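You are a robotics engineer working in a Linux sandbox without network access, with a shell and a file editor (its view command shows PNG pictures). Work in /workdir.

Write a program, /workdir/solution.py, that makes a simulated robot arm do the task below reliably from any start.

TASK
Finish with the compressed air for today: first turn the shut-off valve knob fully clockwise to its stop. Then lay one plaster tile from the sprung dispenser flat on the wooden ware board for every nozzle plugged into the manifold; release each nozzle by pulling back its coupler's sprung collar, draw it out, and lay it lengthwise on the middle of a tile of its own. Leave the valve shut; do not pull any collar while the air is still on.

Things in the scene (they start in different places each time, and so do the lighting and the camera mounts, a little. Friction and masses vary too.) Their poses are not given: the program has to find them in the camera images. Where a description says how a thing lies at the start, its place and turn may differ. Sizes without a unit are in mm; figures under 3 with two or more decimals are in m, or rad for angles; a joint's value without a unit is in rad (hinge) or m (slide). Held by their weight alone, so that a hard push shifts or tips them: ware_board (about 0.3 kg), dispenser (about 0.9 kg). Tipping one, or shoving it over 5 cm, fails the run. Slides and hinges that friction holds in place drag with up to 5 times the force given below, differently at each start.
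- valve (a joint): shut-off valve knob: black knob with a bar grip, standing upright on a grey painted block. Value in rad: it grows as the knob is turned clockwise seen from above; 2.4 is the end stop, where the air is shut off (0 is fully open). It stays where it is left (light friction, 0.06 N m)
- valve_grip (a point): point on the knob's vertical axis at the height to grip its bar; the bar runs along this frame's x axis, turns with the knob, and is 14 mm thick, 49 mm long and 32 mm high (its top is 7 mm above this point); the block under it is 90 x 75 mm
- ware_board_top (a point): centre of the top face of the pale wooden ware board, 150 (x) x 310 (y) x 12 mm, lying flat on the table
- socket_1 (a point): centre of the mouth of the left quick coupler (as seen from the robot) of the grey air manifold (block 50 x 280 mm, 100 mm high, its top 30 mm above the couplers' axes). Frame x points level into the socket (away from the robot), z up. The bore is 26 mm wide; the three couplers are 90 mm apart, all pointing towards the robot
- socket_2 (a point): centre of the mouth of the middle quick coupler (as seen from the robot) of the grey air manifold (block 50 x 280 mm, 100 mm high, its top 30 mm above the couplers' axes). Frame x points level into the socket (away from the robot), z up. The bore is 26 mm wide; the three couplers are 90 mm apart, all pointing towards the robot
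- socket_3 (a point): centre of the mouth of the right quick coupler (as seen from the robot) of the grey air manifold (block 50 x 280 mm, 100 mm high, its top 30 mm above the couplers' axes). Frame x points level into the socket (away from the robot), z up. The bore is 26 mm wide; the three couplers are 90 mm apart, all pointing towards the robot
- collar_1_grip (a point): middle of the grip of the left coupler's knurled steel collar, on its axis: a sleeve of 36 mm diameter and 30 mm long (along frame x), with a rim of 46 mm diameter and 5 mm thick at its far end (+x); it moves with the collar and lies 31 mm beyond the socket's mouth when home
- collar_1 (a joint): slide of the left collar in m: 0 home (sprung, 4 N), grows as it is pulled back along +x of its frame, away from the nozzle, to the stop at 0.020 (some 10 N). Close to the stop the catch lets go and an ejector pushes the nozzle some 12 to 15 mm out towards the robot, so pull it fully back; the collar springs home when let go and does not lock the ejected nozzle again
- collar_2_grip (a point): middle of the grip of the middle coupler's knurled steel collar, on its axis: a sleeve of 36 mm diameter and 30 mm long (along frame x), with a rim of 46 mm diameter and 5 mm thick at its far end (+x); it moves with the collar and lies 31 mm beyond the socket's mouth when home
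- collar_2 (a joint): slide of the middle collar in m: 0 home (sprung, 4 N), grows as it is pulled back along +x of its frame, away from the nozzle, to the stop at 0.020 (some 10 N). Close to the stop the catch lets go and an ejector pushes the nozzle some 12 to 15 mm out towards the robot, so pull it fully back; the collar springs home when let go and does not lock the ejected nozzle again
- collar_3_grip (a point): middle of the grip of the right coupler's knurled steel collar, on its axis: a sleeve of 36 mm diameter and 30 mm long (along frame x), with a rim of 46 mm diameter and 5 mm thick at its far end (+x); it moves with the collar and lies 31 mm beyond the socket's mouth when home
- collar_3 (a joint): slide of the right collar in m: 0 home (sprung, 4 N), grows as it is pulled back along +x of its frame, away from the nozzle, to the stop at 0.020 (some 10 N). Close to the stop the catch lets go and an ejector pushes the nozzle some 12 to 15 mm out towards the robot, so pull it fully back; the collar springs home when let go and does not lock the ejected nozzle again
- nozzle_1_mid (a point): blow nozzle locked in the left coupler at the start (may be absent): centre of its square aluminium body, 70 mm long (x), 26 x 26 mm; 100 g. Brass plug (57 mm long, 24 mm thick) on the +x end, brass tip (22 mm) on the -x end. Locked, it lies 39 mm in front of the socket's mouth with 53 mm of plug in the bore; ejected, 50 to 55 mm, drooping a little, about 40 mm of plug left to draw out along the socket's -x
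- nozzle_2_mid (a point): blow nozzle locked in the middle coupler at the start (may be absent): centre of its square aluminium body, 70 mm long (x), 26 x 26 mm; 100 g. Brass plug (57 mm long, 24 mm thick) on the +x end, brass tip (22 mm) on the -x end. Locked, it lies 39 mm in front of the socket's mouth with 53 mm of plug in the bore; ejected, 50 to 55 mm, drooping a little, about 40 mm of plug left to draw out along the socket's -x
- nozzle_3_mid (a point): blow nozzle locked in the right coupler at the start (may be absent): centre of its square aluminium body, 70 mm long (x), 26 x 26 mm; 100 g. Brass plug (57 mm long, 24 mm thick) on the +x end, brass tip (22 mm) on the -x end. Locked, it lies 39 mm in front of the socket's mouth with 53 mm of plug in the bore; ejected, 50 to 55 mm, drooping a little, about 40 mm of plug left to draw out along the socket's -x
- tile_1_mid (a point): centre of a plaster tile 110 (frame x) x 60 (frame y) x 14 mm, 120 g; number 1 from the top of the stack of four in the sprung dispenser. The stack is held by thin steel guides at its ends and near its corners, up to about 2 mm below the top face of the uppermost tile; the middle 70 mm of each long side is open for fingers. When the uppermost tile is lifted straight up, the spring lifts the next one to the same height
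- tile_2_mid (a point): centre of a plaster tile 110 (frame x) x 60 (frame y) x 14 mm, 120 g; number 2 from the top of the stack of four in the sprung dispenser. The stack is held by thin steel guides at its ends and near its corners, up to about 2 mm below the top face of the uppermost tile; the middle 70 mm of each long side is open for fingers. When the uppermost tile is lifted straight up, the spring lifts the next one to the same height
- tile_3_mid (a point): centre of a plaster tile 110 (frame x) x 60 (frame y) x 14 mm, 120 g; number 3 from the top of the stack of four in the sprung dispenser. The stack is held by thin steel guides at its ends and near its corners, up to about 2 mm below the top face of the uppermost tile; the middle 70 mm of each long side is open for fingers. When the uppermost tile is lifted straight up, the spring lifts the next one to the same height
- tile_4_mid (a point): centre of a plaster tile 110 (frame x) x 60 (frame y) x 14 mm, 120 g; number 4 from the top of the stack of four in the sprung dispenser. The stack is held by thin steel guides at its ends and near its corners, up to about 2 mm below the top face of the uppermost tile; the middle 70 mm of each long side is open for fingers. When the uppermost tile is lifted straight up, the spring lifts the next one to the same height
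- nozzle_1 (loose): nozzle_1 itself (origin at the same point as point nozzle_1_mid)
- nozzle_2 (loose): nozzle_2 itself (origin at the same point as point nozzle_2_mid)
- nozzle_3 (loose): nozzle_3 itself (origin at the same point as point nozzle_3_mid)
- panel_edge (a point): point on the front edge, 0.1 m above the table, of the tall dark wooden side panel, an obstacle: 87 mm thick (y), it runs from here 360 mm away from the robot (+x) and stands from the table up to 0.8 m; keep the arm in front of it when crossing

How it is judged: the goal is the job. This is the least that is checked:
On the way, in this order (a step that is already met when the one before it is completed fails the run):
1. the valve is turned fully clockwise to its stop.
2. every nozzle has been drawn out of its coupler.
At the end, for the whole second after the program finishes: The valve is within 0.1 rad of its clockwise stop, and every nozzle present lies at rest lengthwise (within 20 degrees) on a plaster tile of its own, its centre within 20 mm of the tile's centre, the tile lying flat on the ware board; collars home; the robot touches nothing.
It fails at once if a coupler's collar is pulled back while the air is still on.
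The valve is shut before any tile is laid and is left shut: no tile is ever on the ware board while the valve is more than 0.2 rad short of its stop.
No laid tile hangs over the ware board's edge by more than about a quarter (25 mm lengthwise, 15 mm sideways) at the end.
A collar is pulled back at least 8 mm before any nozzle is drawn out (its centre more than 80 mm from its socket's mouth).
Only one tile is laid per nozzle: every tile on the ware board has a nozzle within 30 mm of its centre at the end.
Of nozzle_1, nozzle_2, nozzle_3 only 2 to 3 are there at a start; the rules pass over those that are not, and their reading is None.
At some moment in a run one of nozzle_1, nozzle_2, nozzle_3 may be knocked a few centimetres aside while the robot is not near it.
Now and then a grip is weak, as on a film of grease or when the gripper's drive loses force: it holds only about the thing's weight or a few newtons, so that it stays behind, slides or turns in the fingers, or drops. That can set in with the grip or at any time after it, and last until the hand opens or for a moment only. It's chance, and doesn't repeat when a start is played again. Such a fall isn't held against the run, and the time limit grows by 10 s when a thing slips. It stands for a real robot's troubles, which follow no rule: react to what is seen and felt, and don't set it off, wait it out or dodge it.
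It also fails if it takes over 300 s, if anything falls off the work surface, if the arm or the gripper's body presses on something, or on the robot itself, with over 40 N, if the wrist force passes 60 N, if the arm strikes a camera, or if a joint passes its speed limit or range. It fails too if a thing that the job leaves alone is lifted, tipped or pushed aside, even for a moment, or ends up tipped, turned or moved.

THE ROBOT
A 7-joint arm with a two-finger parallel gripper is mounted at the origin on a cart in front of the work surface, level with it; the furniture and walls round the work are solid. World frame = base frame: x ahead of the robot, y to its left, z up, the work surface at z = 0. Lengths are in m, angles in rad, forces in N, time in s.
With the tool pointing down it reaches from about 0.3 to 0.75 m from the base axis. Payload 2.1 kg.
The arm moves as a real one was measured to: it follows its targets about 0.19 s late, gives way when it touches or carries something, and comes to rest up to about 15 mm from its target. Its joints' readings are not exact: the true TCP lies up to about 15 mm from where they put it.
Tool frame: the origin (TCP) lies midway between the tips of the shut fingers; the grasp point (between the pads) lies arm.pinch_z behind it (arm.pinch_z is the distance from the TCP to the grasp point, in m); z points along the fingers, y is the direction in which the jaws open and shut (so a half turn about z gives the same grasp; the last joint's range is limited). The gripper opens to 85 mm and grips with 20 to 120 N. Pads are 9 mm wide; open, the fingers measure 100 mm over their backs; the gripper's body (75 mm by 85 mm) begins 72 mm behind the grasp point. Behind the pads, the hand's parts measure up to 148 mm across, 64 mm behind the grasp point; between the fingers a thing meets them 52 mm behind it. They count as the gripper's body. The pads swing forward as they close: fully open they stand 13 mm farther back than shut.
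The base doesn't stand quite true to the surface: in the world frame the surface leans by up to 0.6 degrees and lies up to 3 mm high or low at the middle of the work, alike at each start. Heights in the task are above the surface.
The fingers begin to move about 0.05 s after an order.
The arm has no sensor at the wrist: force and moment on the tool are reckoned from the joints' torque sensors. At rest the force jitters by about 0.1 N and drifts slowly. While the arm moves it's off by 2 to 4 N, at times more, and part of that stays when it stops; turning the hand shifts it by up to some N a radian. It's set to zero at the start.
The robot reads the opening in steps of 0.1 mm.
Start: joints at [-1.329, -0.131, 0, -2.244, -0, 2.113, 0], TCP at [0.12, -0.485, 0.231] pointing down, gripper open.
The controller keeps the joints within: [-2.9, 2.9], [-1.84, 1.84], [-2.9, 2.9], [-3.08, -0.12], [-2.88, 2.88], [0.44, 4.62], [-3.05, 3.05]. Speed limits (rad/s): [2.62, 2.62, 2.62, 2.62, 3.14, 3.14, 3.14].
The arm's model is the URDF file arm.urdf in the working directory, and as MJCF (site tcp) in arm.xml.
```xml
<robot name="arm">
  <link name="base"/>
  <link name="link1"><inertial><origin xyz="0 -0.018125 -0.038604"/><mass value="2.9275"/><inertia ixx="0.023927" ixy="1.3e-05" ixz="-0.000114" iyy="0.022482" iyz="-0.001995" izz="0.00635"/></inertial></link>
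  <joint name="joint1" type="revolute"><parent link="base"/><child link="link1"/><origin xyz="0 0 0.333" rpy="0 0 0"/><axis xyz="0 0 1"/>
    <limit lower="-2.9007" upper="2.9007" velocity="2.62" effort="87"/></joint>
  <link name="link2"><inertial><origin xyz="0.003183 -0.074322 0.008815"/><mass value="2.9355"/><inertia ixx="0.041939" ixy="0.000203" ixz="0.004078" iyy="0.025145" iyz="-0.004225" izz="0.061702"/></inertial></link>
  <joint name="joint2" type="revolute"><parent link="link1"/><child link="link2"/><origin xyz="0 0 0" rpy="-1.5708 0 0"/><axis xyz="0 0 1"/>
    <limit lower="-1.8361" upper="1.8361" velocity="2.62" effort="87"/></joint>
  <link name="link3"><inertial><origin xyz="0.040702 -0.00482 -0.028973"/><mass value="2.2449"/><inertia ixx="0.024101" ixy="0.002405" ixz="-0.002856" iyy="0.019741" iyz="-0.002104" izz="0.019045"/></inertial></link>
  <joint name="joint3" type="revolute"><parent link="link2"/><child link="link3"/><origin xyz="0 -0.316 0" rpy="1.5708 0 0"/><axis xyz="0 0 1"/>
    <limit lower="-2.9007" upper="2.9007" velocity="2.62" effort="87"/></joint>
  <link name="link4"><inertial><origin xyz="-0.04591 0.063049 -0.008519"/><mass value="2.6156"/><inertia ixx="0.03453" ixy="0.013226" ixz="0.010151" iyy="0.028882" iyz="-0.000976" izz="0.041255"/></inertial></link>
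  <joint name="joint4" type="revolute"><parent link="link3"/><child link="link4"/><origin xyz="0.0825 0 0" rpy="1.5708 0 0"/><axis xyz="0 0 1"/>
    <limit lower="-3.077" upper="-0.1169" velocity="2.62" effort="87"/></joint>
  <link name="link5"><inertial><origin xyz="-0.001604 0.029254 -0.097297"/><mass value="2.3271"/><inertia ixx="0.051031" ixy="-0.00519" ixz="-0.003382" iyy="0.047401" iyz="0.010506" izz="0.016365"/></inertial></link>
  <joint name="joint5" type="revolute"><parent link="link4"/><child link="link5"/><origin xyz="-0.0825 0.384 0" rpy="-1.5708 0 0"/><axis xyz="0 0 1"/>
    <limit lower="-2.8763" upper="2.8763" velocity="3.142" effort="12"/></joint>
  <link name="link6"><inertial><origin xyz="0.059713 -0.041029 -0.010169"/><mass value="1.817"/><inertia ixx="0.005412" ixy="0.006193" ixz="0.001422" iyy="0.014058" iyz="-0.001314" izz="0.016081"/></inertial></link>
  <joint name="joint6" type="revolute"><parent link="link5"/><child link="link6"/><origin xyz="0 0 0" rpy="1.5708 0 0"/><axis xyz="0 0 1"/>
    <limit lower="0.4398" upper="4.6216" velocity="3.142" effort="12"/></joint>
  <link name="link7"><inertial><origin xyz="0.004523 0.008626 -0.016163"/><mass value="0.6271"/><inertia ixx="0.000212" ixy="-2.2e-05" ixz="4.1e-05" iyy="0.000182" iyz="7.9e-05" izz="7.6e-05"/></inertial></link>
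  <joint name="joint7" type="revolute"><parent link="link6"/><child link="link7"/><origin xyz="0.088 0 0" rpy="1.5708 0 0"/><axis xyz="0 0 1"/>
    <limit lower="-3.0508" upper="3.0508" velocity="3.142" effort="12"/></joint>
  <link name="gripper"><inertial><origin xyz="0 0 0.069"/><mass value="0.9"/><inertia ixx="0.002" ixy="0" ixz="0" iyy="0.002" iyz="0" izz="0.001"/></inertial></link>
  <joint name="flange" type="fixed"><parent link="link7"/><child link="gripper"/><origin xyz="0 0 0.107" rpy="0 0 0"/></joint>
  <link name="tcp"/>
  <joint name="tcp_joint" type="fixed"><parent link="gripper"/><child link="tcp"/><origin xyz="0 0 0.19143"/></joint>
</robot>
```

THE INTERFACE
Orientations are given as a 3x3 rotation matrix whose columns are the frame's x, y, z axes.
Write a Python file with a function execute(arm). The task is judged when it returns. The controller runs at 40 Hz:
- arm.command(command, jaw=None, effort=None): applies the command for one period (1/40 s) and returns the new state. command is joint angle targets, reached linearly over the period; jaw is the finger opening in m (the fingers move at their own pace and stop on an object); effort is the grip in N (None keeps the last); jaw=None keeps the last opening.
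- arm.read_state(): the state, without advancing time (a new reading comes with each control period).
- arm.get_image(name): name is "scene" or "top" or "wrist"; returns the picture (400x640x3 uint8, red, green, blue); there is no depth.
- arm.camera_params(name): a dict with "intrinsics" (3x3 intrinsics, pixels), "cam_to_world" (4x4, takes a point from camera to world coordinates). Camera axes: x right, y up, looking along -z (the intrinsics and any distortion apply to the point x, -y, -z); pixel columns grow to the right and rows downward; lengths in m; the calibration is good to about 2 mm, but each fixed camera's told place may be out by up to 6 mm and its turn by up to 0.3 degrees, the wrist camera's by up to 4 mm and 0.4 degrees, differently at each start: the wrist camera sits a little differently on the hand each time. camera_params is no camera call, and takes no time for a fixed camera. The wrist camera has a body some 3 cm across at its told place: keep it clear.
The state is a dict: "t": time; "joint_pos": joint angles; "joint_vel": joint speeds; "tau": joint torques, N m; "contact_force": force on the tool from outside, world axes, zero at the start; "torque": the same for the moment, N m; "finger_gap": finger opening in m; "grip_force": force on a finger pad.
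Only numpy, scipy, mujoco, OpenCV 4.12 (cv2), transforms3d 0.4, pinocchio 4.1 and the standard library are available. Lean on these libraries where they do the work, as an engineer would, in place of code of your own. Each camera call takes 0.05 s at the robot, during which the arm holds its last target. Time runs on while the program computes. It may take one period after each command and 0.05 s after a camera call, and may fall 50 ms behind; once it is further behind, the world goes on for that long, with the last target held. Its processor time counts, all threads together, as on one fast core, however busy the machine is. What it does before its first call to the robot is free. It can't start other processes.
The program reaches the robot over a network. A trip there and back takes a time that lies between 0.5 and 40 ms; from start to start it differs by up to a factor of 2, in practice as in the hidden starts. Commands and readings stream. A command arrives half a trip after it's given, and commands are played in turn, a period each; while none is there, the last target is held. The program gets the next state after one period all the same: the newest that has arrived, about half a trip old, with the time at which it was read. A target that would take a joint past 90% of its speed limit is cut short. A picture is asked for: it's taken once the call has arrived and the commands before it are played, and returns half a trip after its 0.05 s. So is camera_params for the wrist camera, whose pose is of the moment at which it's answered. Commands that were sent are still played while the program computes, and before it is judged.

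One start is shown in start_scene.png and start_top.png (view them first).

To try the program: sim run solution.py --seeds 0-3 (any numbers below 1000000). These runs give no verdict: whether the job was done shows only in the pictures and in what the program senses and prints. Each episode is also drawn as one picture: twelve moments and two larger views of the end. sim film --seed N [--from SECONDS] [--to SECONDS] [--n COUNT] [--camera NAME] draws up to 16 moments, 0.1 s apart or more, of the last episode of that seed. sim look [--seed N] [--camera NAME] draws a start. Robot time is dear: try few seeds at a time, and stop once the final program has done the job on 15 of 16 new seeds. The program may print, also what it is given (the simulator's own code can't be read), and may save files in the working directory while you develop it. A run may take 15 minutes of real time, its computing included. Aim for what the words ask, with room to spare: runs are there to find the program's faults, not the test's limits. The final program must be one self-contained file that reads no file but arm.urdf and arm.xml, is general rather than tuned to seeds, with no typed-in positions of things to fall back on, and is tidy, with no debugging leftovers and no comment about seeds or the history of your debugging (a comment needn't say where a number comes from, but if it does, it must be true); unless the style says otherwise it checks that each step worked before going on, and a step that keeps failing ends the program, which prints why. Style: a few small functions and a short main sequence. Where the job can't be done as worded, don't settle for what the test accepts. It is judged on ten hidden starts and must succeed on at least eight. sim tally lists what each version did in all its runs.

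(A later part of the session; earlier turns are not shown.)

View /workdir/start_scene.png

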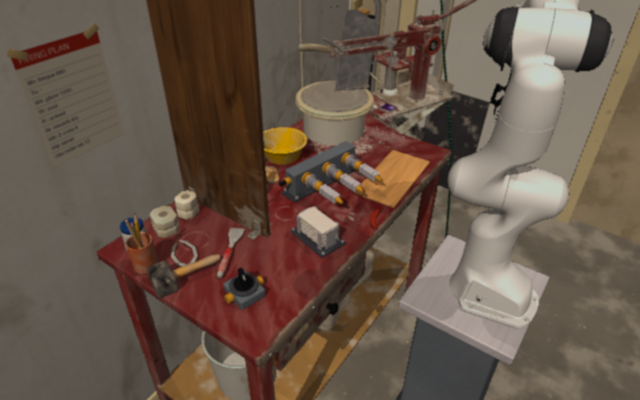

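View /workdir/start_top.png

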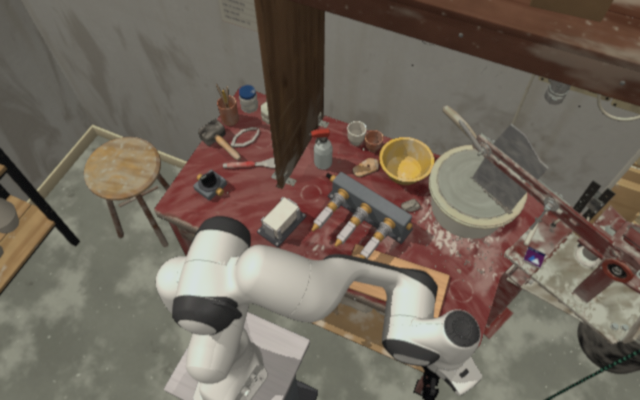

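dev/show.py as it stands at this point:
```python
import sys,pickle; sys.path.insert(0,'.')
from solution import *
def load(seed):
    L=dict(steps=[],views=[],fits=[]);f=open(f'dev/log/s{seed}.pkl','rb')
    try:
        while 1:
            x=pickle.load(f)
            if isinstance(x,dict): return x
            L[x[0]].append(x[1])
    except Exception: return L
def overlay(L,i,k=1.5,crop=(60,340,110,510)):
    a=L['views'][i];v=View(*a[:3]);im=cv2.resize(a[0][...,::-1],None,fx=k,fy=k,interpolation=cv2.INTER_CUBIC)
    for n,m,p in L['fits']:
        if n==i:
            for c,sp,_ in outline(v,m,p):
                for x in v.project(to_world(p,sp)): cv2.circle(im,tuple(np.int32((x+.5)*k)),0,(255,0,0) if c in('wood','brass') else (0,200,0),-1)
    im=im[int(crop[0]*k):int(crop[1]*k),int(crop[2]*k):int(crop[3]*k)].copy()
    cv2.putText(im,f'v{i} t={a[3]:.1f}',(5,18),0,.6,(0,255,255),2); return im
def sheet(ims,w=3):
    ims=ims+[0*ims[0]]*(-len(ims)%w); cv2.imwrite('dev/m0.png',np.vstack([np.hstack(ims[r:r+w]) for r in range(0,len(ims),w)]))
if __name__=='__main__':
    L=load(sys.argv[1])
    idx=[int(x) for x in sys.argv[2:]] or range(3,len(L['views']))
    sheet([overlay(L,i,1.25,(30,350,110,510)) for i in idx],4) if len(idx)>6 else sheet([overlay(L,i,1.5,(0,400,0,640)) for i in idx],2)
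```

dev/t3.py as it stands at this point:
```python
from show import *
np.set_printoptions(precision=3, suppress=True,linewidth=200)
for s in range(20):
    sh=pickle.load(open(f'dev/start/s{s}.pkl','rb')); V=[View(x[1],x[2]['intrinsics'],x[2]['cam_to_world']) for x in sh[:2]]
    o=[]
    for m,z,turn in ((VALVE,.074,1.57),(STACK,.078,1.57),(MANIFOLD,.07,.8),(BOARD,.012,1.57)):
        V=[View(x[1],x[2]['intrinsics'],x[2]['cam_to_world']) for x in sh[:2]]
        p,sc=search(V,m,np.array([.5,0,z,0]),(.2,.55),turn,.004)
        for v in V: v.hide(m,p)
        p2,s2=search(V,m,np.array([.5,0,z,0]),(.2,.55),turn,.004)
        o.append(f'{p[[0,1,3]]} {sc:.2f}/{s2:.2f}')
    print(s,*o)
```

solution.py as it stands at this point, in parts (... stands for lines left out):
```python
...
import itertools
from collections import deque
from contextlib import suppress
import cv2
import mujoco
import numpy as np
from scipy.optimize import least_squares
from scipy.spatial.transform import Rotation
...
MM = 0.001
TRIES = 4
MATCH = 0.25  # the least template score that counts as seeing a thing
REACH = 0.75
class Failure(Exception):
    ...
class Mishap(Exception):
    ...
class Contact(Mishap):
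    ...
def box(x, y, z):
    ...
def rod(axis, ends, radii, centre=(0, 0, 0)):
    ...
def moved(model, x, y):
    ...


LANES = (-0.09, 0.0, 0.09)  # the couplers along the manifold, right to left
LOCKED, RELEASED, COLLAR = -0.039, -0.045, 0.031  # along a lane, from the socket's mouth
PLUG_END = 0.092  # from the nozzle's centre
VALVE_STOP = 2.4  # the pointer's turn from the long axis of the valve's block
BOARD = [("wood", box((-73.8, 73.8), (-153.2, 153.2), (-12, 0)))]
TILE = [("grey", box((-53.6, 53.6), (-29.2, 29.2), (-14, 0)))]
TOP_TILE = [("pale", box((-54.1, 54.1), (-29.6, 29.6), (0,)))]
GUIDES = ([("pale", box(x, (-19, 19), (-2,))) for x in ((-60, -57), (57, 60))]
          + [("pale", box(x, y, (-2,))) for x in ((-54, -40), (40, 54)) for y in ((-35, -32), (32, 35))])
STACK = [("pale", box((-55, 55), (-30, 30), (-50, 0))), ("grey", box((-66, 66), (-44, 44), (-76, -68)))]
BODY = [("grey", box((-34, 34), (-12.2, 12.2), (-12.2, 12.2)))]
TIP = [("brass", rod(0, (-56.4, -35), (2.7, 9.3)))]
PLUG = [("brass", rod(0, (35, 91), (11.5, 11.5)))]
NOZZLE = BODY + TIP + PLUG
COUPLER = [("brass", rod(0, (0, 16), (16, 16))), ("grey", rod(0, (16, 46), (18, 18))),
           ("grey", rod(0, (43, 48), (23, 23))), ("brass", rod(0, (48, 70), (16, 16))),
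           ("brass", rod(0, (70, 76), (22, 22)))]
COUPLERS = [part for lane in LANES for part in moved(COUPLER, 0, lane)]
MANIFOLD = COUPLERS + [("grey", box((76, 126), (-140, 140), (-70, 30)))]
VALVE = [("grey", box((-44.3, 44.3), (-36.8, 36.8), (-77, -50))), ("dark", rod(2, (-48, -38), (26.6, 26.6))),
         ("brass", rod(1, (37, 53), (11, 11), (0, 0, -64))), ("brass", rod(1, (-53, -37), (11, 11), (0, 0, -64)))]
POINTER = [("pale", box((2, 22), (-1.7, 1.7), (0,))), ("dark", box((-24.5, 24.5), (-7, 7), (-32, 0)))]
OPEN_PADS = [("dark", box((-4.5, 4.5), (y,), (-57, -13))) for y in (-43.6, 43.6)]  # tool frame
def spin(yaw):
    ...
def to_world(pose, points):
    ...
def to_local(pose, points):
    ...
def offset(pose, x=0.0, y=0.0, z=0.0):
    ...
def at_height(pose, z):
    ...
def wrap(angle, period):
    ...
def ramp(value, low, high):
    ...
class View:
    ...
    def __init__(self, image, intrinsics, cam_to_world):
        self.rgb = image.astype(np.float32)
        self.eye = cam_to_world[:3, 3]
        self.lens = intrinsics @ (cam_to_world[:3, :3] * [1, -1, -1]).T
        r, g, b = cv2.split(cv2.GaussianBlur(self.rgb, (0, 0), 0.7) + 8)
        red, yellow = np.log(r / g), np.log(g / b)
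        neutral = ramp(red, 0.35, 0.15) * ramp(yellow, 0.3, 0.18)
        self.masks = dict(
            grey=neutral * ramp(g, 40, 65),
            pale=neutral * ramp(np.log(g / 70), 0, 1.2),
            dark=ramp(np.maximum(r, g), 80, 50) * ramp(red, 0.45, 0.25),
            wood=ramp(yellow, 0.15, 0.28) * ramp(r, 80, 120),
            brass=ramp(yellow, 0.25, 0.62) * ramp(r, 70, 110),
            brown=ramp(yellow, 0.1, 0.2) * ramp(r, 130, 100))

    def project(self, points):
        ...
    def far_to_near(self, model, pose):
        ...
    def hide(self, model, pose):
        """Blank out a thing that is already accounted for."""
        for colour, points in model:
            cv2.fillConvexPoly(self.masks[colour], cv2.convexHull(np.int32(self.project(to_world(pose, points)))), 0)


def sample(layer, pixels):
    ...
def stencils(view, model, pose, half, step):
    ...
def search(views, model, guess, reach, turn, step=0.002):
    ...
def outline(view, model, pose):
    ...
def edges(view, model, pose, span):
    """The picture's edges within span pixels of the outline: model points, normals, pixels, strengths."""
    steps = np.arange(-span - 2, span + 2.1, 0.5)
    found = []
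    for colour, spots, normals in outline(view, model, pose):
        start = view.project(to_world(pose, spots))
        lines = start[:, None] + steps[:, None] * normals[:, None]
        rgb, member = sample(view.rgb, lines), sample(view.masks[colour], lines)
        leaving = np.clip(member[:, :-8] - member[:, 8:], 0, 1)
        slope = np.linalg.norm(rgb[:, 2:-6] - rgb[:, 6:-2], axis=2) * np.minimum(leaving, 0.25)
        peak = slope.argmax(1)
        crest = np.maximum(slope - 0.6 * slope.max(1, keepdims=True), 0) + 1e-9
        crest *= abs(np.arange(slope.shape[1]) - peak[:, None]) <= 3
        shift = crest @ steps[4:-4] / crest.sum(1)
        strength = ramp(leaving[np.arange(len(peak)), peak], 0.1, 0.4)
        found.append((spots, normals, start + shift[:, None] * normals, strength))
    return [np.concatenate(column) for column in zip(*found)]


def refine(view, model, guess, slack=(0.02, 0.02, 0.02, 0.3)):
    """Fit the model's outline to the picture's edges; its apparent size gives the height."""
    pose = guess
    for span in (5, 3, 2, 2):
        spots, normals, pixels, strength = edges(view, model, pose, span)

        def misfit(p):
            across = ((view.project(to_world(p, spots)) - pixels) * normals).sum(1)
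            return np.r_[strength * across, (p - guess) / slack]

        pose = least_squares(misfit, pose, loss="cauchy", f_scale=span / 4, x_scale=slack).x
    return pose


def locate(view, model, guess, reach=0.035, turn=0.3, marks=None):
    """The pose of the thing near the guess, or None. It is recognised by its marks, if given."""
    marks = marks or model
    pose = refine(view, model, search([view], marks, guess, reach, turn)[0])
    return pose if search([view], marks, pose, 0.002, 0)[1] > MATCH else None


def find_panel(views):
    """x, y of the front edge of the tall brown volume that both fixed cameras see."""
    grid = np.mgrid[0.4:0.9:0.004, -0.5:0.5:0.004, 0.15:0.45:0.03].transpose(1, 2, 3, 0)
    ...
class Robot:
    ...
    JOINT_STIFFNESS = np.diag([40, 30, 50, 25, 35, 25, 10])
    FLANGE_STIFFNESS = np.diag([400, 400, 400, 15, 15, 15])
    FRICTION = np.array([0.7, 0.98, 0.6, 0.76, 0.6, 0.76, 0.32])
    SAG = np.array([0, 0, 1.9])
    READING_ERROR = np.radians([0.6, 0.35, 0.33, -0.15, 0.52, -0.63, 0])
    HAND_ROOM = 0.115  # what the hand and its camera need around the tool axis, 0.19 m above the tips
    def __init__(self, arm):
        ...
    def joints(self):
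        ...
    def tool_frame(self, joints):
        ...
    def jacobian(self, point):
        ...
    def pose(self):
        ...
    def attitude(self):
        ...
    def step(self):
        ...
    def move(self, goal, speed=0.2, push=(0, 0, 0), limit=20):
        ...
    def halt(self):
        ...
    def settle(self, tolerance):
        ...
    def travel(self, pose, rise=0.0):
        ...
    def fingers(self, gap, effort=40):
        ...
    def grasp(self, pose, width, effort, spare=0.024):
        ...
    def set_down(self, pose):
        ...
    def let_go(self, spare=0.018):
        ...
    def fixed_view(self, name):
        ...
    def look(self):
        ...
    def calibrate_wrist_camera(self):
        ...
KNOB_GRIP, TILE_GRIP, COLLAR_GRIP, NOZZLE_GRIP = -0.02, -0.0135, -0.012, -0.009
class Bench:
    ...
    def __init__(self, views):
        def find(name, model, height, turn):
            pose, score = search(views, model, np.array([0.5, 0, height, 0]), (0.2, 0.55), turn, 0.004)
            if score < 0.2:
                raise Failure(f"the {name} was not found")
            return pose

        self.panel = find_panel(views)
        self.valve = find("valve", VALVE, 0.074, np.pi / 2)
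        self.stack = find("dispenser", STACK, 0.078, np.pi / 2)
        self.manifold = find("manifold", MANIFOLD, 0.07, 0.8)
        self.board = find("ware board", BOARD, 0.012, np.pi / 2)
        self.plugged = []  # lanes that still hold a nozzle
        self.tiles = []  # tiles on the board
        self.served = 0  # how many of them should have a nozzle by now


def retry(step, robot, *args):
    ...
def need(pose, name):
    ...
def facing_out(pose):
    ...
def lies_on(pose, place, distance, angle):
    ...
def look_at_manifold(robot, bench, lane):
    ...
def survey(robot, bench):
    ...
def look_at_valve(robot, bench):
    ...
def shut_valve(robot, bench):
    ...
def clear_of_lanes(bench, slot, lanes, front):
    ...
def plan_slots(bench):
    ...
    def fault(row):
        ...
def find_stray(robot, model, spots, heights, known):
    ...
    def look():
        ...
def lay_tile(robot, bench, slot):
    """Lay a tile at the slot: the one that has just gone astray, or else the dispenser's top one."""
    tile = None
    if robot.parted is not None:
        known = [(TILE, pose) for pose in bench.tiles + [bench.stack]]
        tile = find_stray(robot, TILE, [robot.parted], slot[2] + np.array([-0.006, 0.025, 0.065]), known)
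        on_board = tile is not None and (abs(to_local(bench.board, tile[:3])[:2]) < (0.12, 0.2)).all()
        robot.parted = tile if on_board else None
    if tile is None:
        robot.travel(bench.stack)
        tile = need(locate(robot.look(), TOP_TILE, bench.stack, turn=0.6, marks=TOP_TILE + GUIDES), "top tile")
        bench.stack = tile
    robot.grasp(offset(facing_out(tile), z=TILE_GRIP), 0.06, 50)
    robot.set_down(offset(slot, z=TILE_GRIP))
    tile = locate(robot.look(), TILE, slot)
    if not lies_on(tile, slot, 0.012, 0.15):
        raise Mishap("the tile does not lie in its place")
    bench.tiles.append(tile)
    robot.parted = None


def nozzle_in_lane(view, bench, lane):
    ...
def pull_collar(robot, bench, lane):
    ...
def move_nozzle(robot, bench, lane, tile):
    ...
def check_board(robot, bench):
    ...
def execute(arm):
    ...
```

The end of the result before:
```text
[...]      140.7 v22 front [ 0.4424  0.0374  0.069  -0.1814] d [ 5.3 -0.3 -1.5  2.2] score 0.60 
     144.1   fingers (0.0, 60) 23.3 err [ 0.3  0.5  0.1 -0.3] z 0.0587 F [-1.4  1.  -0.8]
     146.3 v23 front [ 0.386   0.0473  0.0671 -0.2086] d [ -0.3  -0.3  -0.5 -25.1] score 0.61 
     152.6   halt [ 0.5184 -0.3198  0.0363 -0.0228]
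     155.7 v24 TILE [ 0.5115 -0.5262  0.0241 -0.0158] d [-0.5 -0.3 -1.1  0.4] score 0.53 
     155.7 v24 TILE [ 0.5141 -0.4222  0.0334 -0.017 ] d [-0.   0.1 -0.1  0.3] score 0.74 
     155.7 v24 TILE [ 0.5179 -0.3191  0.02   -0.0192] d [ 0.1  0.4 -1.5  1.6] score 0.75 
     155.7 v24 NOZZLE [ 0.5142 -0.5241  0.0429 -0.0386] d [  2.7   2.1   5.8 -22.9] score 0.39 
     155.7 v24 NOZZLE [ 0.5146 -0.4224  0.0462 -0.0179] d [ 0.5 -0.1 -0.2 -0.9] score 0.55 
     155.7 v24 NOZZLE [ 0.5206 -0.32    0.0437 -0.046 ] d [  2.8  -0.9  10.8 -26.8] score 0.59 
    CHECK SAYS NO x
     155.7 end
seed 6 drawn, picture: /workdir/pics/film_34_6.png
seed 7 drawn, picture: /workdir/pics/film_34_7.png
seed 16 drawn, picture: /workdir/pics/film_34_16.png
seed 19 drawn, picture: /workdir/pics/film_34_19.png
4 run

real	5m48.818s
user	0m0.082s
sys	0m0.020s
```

```bash
cd /workdir; python - <<'E'
import sys; sys.path.insert(0,'dev')
from show import *
L={s:load(s) for s in (6,7,16,19)}
c=(90,310,150,450)
sheet([overlay(L[s],i,2.1,c) for s,i in ((16,7),(16,8),(6,7),(6,24),(7,14),(7,18),(19,16),(19,24),(19,5))])
E
```

View /workdir/dev/m0.png

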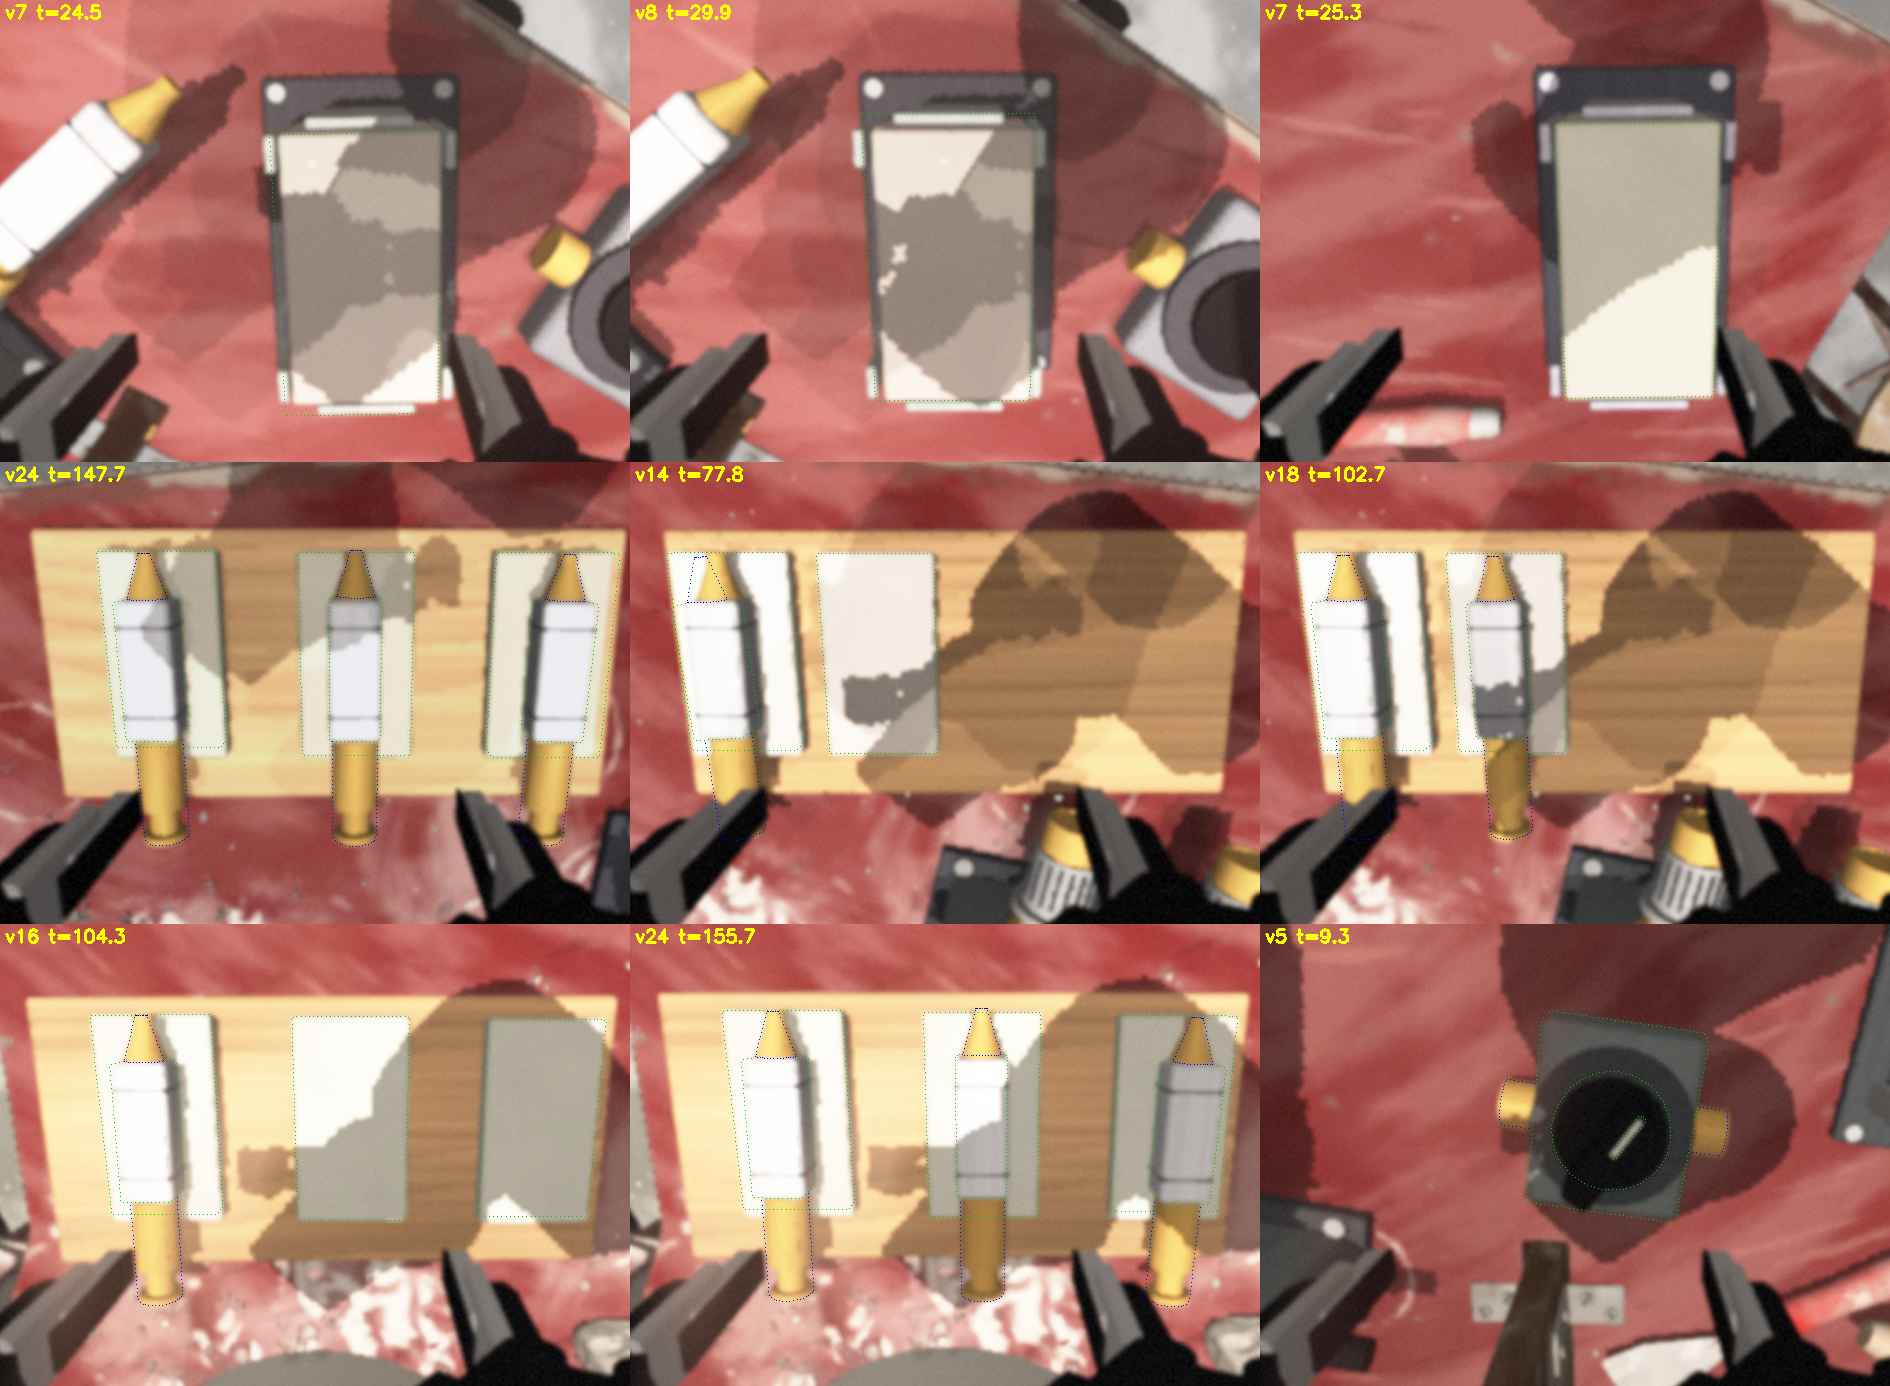

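```bash
cd /workdir; cat > dev/a11.py <<'E'
from show import *
np.set_printoptions(precision=2, suppress=True,linewidth=200)
img=np.full((800,1800,3),255,np.uint8)
for k,s in enumerate(('1t',6,7,19,16)):
    L=load(s);out={}
    for n,m,p in L['fits']:
        if n<3 or (s=='1t' and n>12): continue
        a=L['views'][n];v=View(*a[:3]);r,g,b=cv2.split(cv2.GaussianBlur(v.rgb,(0,0),.7)+8)
        cols=[c for c,_ in m]
        if cols==['wood']: parts=[('wood',m[0][1]*.9)]
        elif len(m)==15: parts=[('brass',m[i][1]) for i in (0,5,10)]
        elif len(m)==3: parts=[('brass',m[1][1]),('tile',m[0][1])]
        elif len(m)==1 and len(m[0][1])==8 and len([1 for f in L['fits'] if f[0]==n])==1: parts=[('tile',m[0][1]*.8)]
        else: continue
        for c,pts in parts:
            M=np.zeros((400,640),np.uint8);cv2.fillConvexPoly(M,cv2.convexHull(np.int32(v.project(to_world(p,pts)))),1);M=cv2.erode(M,np.ones((7,7)))>0
            out.setdefault(c,[]).append(np.c_[np.log(r/g)[M],np.log(g/b)[M],r[M]])
    for c,x in out.items():
        x=np.vstack(x);col=dict(wood=(0,120,0),brass=(0,0,255),tile=(255,0,0))[c]
        for a_,b_,_ in x[::max(1,len(x)//3000)]: cv2.circle(img,(int(k*360+50+a_*700),int(720-b_*800)),0,col)
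        print(s,c,'yellow',np.percentile(x[:,1],[3,25,50,75,97]),'y-.6r',np.percentile(x[:,1]-.6*x[:,0],[3,25,50,75,97]))
for y in np.arange(0,.9,.1): cv2.line(img,(0,int(720-y*800)),(1800,int(720-y*800)),(200,200,200))
cv2.imwrite('dev/m0.png',img)
E
python dev/a11.py
```

View /workdir/dev/m0.png

```text
1t wood yellow [0.33 0.35 0.35 0.37 0.39] y-.6r [0.19 0.21 0.27 0.28 0.29]
1t brass yellow [0.45 0.49 0.5  0.56 0.57] y-.6r [0.24 0.28 0.3  0.36 0.42]
1t tile yellow [0.06 0.13 0.13 0.14 0.14] y-.6r [0.04 0.06 0.07 0.07 0.08]
6 wood yellow [0.29 0.3  0.31 0.31 0.33] y-.6r [0.17 0.19 0.21 0.23 0.26]
6 brass yellow [0.5  0.57 0.59 0.6  0.61] y-.6r [0.41 0.44 0.45 0.46 0.49]
6 tile yellow [-0.02 -0.01  0.08  0.1   0.12] y-.6r [-0.02 -0.01  0.06  0.08  0.09]
7 wood yellow [0.01 0.32 0.34 0.35 0.36] y-.6r [-0.    0.18  0.19  0.23  0.25]
7 brass yellow [0.51 0.57 0.58 0.59 0.61] y-.6r [0.38 0.42 0.44 0.46 0.49]
7 tile yellow [0.   0.01 0.04 0.07 0.08] y-.6r [-0.01 -0.    0.02  0.03  0.04]
19 wood yellow [0.23 0.26 0.3  0.33 0.34] y-.6r [0.15 0.17 0.2  0.21 0.23]
19 brass yellow [0.29 0.47 0.55 0.58 0.59] y-.6r [0.27 0.37 0.41 0.42 0.46]
19 tile yellow [0.   0.01 0.03 0.09 0.1 ] y-.6r [-0.01 -0.    0.02  0.07  0.08]
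16 wood yellow [0.32 0.34 0.35 0.36 0.37] y-.6r [0.19 0.22 0.23 0.25 0.27]
16 brass yellow [0.49 0.54 0.56 0.58 0.59] y-.6r [0.32 0.41 0.43 0.47 0.49]
```

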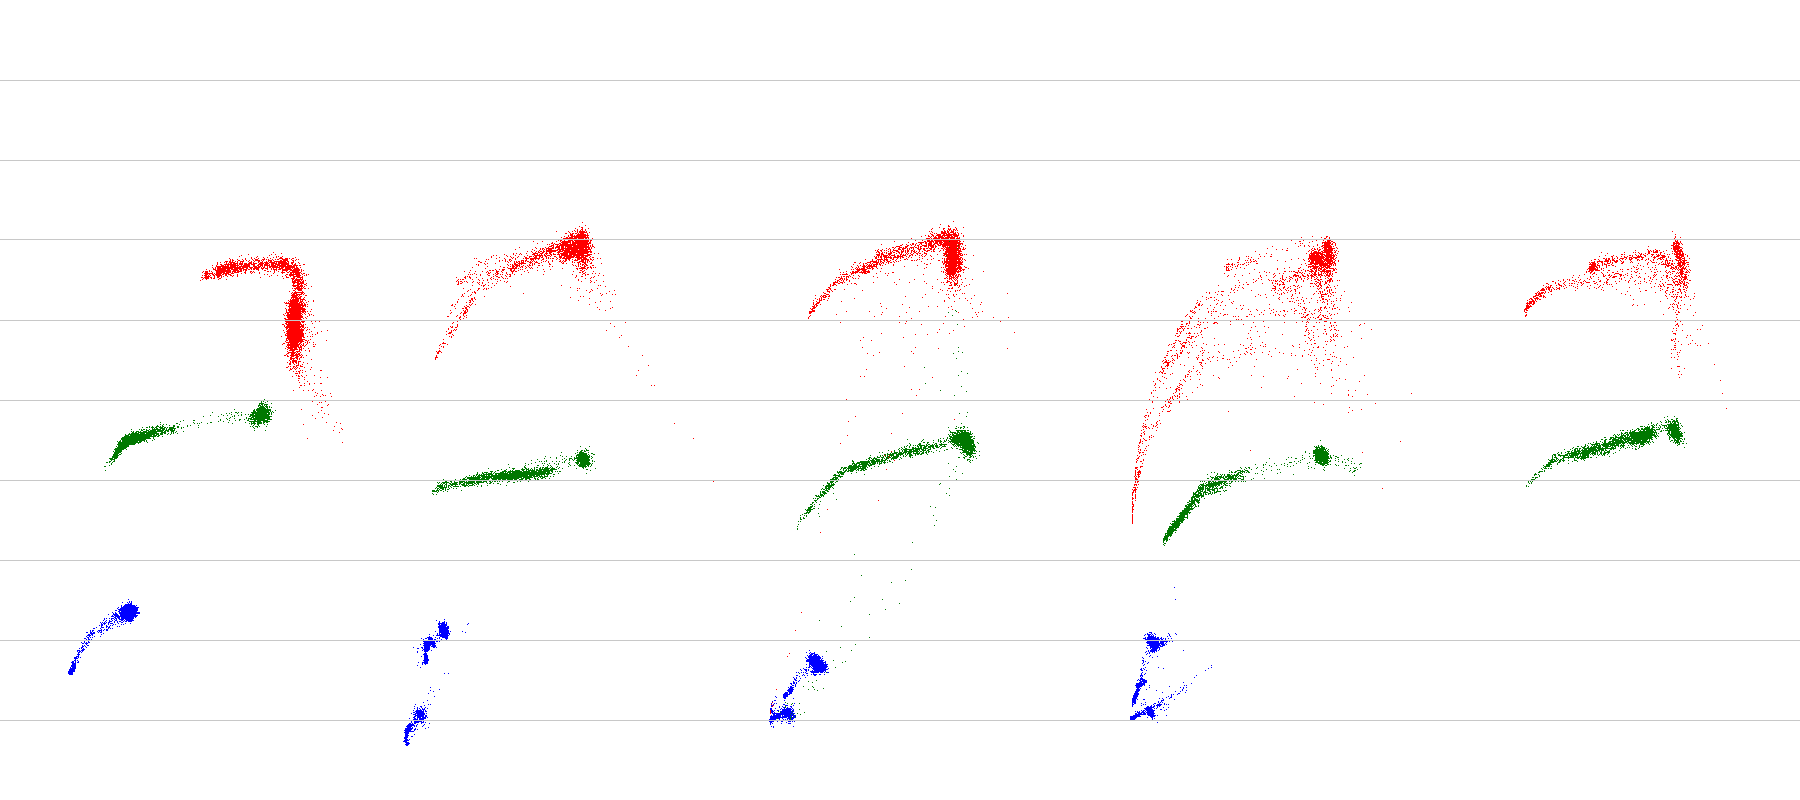

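```bash
cd /workdir; python - <<'E'
s=open('solution.py').read()
def rep(a,b):
    global s
    assert s.count(a)==1,a
    s=s.replace(a,b)
rep('''        red, yellow = np.log(r / g), np.log(g / b)
        neutral = ramp(red, 0.35, 0.15) * ramp(yellow, 0.3, 0.18)
''','''        red = np.log(r / g)
        yellow = np.log(g / b) * (1 + 0.6 * ramp(g, 230, 263))  # overexposure washes yellow out
        neutral = ramp(red, 0.35, 0.15) * ramp(yellow, 0.29, 0.17)
''')
rep('brass=ramp(yellow, 0.25, 0.62)','brass=ramp(yellow, 0.33, 0.53)')
rep('''        for colour, points in model:
            cv2.fillConvexPoly(self.masks[colour], cv2.convexHull(np.int32(self.project(to_world(pose, points)))), 0)
''','''        for (_, points), mask in itertools.product(model, self.masks.values()):
            cv2.fillConvexPoly(mask, cv2.convexHull(np.int32(self.project(to_world(pose, points)))), 0)

    def shows(self, model, pose):
        """Whether the middle of every part has the right colour."""
        cores = [(colour, to_world(pose, (points + points.mean(0)) / 2)) for colour, points in model]
        return all(sample(self.masks[colour], self.project(core)[None]).mean() > 0.4 for colour, core in cores)
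''')
rep('''        peak = slope.argmax(1)
''','''        peak = (slope * np.exp(-(steps[4:-4] / span) ** 2)).argmax(1)[:, None]
''')
rep('''        crest = np.maximum(slope - 0.6 * slope.max(1, keepdims=True), 0) + 1e-9
        crest *= abs(np.arange(slope.shape[1]) - peak[:, None]) <= 3
''','''        crest = np.maximum(slope - 0.6 * np.take_along_axis(slope, peak, 1), 0) + 1e-9
        crest *= abs(np.arange(slope.shape[1]) - peak) <= 3
''')
rep('ramp(leaving[np.arange(len(peak)), peak], 0.1, 0.4)','ramp(np.take_along_axis(leaving, peak, 1)[:, 0], 0.1, 0.4)')
rep('for span in (5, 3, 2, 2):','for span in (4, 3, 3, 2, 2):')
rep('''def locate(view, model, guess, reach=0.035, turn=0.3, marks=None):
    """The pose of the thing near the guess, or None. It is recognised by its marks, if given."""
    marks = marks or model
    pose = refine(view, model, search([view], marks, guess, reach, turn)[0])
''','''def locate(view, model, guess, reach=0.035, turn=0.3, marks=None, height_known=False):
    """The pose of the thing near the guess, or None. It is recognised by its marks, if given."""
    marks = marks or model
    rough, _ = search([view], marks, guess, reach, turn)
    pose = refine(view, model, rough, (0.02, 0.02, 1e-5 if height_known else 0.02, 0.3))
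''')
rep('TILE = [("grey", box((-53.6, 53.6), (-29.2, 29.2), (-14, 0)))]\nTOP_TILE = [("pale", box((-54.1, 54.1), (-29.6, 29.6), (0,)))]\n','TILE = [("grey", box((-53.7, 53.7), (-29.3, 29.3), (0,)))]\nPLASTER = [("pale", box((-54.1, 54.1), (-29.6, 29.6), (0,)))]\n')
s=s.replace('locate(robot.look(), TOP_TILE, bench.stack, turn=0.6, marks=TOP_TILE + GUIDES)','locate(robot.look(), PLASTER + GUIDES, bench.stack, turn=0.6)')
rep('STACK, 0.078','STACK, 0.074')
open('solution.py','w').write(s)
E
cat > dev/t4.py <<'E'
from show import *
np.set_printoptions(precision=1, suppress=True,linewidth=200)
rng=np.random.default_rng(0)
def trial(v,m,p,z,n=6,dz=.004,**k):
    P=[locate(v,m,np.r_[p[:2]+rng.uniform(-.01,.01,2),z+rng.uniform(-dz,dz),p[3]+rng.uniform(-.1,.1)],**k) for _ in range(n)]
    if any(x is None for x in P): return 'NONE'
    P=np.array(P);return f'{P.mean(0)*1000} +-{np.ptp(P,axis=0)*1000} sc {search([v],k.get("marks") or m,P[0],.002,0)[1]:.2f}'
for s,idx,z in (('1t',(7,9),.0743),(6,(7,9,11),.0725),(7,(7,9),.0748),(16,(7,8,9,10),.074),(19,(7,9,11),.073)):
    L=load(s)
    for i in idx:
        p=[f for f in L['fits'] if f[0]==i][-1][2];v=View(*L['views'][i][:3])
        print(s,i,'G',trial(v,PLASTER+GUIDES,p,z),'| P',trial(v,PLASTER,p,z,marks=PLASTER+GUIDES))
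for s,i0,ids in (('1t',8,(8,14,15)),(6,8,(8,16,24)),(7,8,(8,14,18)),(19,8,(8,16,24))):
    L=load(s);p=[f for f in L['fits'] if f[0]==i0][-1][2]
    for i in ids:
        v=View(*L['views'][i][:3])
        print(s,i,'tile',trial(v,TILE,p,.031,dz=0,height_known=i!=i0),'noz',trial(v,NOZZLE,p,.044,dz=0,reach=.02,turn=3.14,marks=TIP+PLUG,height_known=True),'|',trial(v,NOZZLE,p,.035,dz=.012,reach=.02,turn=3.14,marks=TIP+PLUG))
E
python dev/t4.py; python dev/t3.py | cut -c1-200 | awk '{o="";for(i=1;i<=NF;i++) if($i~/\//) o=o" "$i; print $1,o}'
```

```text
1t 7 G [443.2 167.1  75.2 148.3] +-[0. 0. 0. 0.] sc 0.70 | P [443.1 167.1  75.2 147.2] +-[0.  0.  0.  0.1] sc 0.70
1t 9 G [443.3 167.1  75.1 147.3] +-[0. 0. 0. 0.] sc 0.71 | P [443.2 167.1  75.  144.6] +-[0. 0. 0. 0.] sc 0.71
6 7 G [454.3 400.4  73.4 473.9] +-[0. 0. 0. 0.] sc 0.79 | P [454.3 400.5  72.5 475.9] +-[0. 0. 0. 0.] sc 0.78
6 9 G [454.  400.4  73.5 473.2] +-[0. 0. 0. 0.] sc 0.76 | P [454.1 400.4  72.5 474. ] +-[0.  0.  0.  0.1] sc 0.76
6 11 G [454.2 400.5  73.3 473.2] +-[0. 0. 0. 0.] sc 0.76 | P [454.2 400.5  72.5 473.5] +-[0. 0. 0. 0.] sc 0.76
7 7 G [ 470.2  125.8   75.3 -280.8] +-[0. 0. 0. 0.] sc 0.69 | P [ 470.4  125.8   74.8 -280.7] +-[0. 0. 0. 0.] sc 0.69
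7 9 G [ 470.3  125.9   75.1 -280.4] +-[0. 0. 0. 0.] sc 0.69 | P [ 470.4  125.9   74.6 -279.9] +-[0. 0. 0. 0.] sc 0.69
16 7 G [444.6 217.3  74.3 577.5] +-[0. 0. 0. 0.] sc 0.62 | P [444.6 217.4  73.7 578. ] +-[0. 0. 0. 0.] sc 0.62
16 8 G [443.9 218.8  74.1 576.3] +-[0.  0.  0.  0.1] sc 0.63 | P [443.9 218.9  73.7 576.7] +-[0.  0.  0.  0.1] sc 0.62
16 9 G [443.4 219.4  73.9 578.2] +-[0.  0.  0.  0.2] sc 0.63 | P [443.5 219.5  73.  577. ] +-[0.  0.  0.  0.1] sc 0.62
16 10 G [443.1 220.5  73.7 573.9] +-[0.  0.  0.  0.1] sc 0.63 | P [443.1 220.6  73.1 574.3] +-[0. 0. 0. 0.] sc 0.63
19 7 G [ 449.4  370.3   73.6 -133.5] +-[0. 0. 0. 0.] sc 0.75 | P [ 449.4  370.2   73.  -133.4] +-[0. 0. 0. 0.] sc 0.75
19 9 G [ 449.3  370.1   73.1 -133.8] +-[0. 0. 0. 0.] sc 0.76 | P [ 449.3  370.1   72.6 -133.4] +-[0.  0.  0.  0.1] sc 0.76
19 11 G [ 449.2  370.1   73.2 -133.1] +-[0. 0. 0. 0.] sc 0.76 | P [ 449.1  370.    72.8 -133. ] +-[0. 0. 0. 0.] sc 0.76
1t 8 tile [ 441.9 -434.8   32.6  101.9] +-[0.  0.  0.  0.1] sc 0.96 noz NONE | NONE
1t 14 tile [ 442.6 -438.7   31.    95.9] +-[0.  0.  0.  0.6] sc 0.81 noz [ 445.4 -436.5   44.   111.8] +-[0.  0.  0.  0.6] sc 0.62 | [ 445.4 -436.5   44.3  111.6] +-[0.3 0.4 0.6 4. ] sc 0.62
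1t 15 tile [ 443.1 -439.8   31.    96.1] +-[0.  0.  0.  0.2] sc 0.86 noz [ 445.8 -437.    44.   105.5] +-[0.  0.  0.  0.1] sc 0.62 | [ 443.7 -436.6   49.5  102.3] +-[0.  0.  0.1 0.3] sc 0.61
6 8 tile [ 429.  -415.2   30.  -106.4] +-[0.  0.  0.  0.3] sc 0.94 noz NONE | NONE
6 16 tile [ 428.4 -414.2   31.  -107.4] +-[0.  0.  0.  0.1] sc 0.80 noz [ 431.4 -416.3   44.  -103.1] +-[0.1 0.1 0.  0.9] sc 0.70 | [ 432.  -418.7   39.7  -91.7] +-[ 1.7  8.1  9.4 66.3] sc 0.71
6 24 tile [ 428.5 -414.4   31.  -105.3] +-[0.  0.  0.  0.1] sc 0.80 noz [ 431.7 -416.7   44.  -102.3] +-[0.  0.1 0.  1.1] sc 0.71 | [ 432.  -418.5   42.2  -83.3] +-[ 0.7  4.5  6.5 58. ] sc 0.71
7 8 tile [ 453.5 -399.9   32.4  126.4] +-[0. 0. 0. 0.] sc 0.96 noz NONE | NONE
7 14 tile [ 453.4 -400.2   31.   128.7] +-[0.  0.  0.  0.2] sc 0.75 noz [ 456.8 -401.1   44.   107.7] +-[0.  0.1 0.  1.4] sc 0.46 | [ 455.7 -401.3   46.1  125.5] +-[ 2.8  1.1  8.5 31.8] sc 0.41
7 18 tile [ 453.6 -400.1   31.   128.9] +-[0. 0. 0. 0.] sc 0.75 noz [ 456.8 -401.2   44.   104.8] +-[0.  0.1 0.  1.2] sc 0.46 | [ 456.8 -400.5   45.5  108. ] +-[ 2.9  8.  21.2  3.6] sc 0.47
19 8 tile [ 512.5 -523.    33.1  -14.3] +-[0. 0. 0. 0.] sc 0.95 noz NONE | NONE
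19 16 tile [ 511.3 -522.8   31.   -15.5] +-[0.  0.  0.  0.1] sc 0.67 noz [ 513.9 -524.4   44.   -50.7] +-[ 0.   0.9  0.  20.4] sc 0.46 | [ 514.6 -526.2   38.2  -44.5] +-[ 0.3  0.2  2.3 15.6] sc 0.47
19 24 tile [ 511.3 -522.7   31.   -15.7] +-[0.  0.  0.  0.1] sc 0.67 noz [ 514.  -524.6   44.   -56.4] +-[0.  0.  0.  1.1] sc 0.46 | [ 514.3 -525.6   41.4  -56.7] +-[0.  0.1 0.2 0.4] sc 0.47
0  0.45/0.18 0.41/0.21 0.46/0.11 0.57/0.18
1  0.46/0.19 0.42/0.19 0.55/0.14 0.53/0.16
2  0.53/0.19 0.41/0.19 0.46/0.12 0.56/0.16
3  0.56/0.18 0.52/0.20 0.51/0.15 0.72/0.13
4  0.54/0.18 0.52/0.18 0.50/0.12 0.60/0.15
5  0.49/0.18 0.43/0.19 0.48/0.14 0.63/0.14
6  0.47/0.16 0.37/0.20 0.48/0.14 0.54/0.12
7  0.49/0.22 0.51/0.21 0.50/0.12 0.46/0.15
8  0.51/0.20 0.42/0.21 0.54/0.11 0.56/0.16
9  0.55/0.24 0.39/0.20 0.51/0.15 0.52/0.14
10  0.41/0.24 0.41/0.24 0.60/0.12 0.62/0.15
11  0.58/0.18 0.35/0.19 0.51/0.11 0.66/0.12
12  0.39/0.19 0.42/0.19 0.50/0.13 0.79/0.12
13  0.43/0.18 0.46/0.21 0.48/0.14 0.49/0.13
14  0.42/0.19 0.41/0.23 0.58/0.14 0.58/0.14
15  0.45/0.22 0.34/0.20 0.54/0.11 0.67/0.15
16  0.62/0.19 0.42/0.21 0.56/0.12 0.72/0.16
17  0.54/0.19 0.38/0.21 0.49/0.12 0.57/0.15
18  0.46/0.21 0.40/0.20 0.59/0.14 0.79/0.15
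19  0.46/0.18 0.35/0.20 0.54/0.12 0.73/0.14
```

```bash
cd /workdir; cat > dev/t5.py <<'E'
from show import *
np.set_printoptions(precision=1, suppress=True,linewidth=200)
C=[('1t',15,[.445,-.437,.045,.1]),('1t',16,[.445,-.437,.045,.1]),(6,20,[.4407,-.316,.043,-.1]),(6,24,[.4407,-.316,.043,-.1]),(19,24,[.5146,-.422,.0445,0]),(7,18,[.448,-.327,.044,.13]),(6,24,[.453,-.215,.042,-.12]),(6,24,[.432,-.416,.044,-.1])]
Vs=[View(*load(s)['views'][i][:3]) for s,i,_ in C]
for end,r in ((91,11.5),(92,11.8),(93,12)):
  P=[("brass", rod(0, (35, end), (r, r)))]
  for m in (BODY+TIP+P,TIP+P):
    print(end,len(m),[np.array([(locate(v,m,np.array(c[2])+[0,0,dz,0],.02,.3,TIP+P)[2]-c[2][2])*1000 for dz in (-.012,.008)]) for v,c in zip(Vs,C)])
E
python dev/t5.py
```

```text
91 3 [array([4.5, 4.5]), array([0.4, 0.4]), array([3.8, 3.9]), array([4.1, 4.1]), array([1.4, 1.4]), array([-6. , -2.5]), array([0.2, 0.1]), array([0. , 0.2])]
91 2 [array([4.5, 4.5]), array([0.2, 0.4]), array([3.9, 3.9]), array([4.1, 4.1]), array([1.2, 1.2]), array([-7.7, -0.1]), array([0.1, 1.8]), array([-7.1,  0.7])]
92 3 [array([2.1, 2. ]), array([-2.2, -1.9]), array([1.6, 1.7]), array([1.7, 1.7]), array([-0.3, -0.1]), array([-9.9, -2.9]), array([-2.2, -2.1]), array([-9. , -2.1])]
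92 2 [array([-6.2,  2.1]), array([-2.1, -2. ]), array([1.5, 1.5]), array([1.7, 1.7]), array([-1.2, -1.2]), array([-10.3,  -2.6]), array([-10.2,  -1.7]), array([-10. ,  -2.2])]
93 3 [array([-3.9, -4.2]), array([-4.2, -4.2]), array([-3.8, -3.9]), array([-3.9, -3.9]), array([-3. , -5.8]), array([-12.3,  -4.5]), array([-4.4, -4.4]), array([-4.6, -4.5])]
93 2 [array([-4. , -0.1]), array([-4.3, -3.6]), array([-7.5, -0.7]), array([-6.9, -0.5]), array([-3.5, 22.7]), array([-12.5,  -5.3]), array([-12.8,  -4.6]), array([-12.8,  -4.8])]
```

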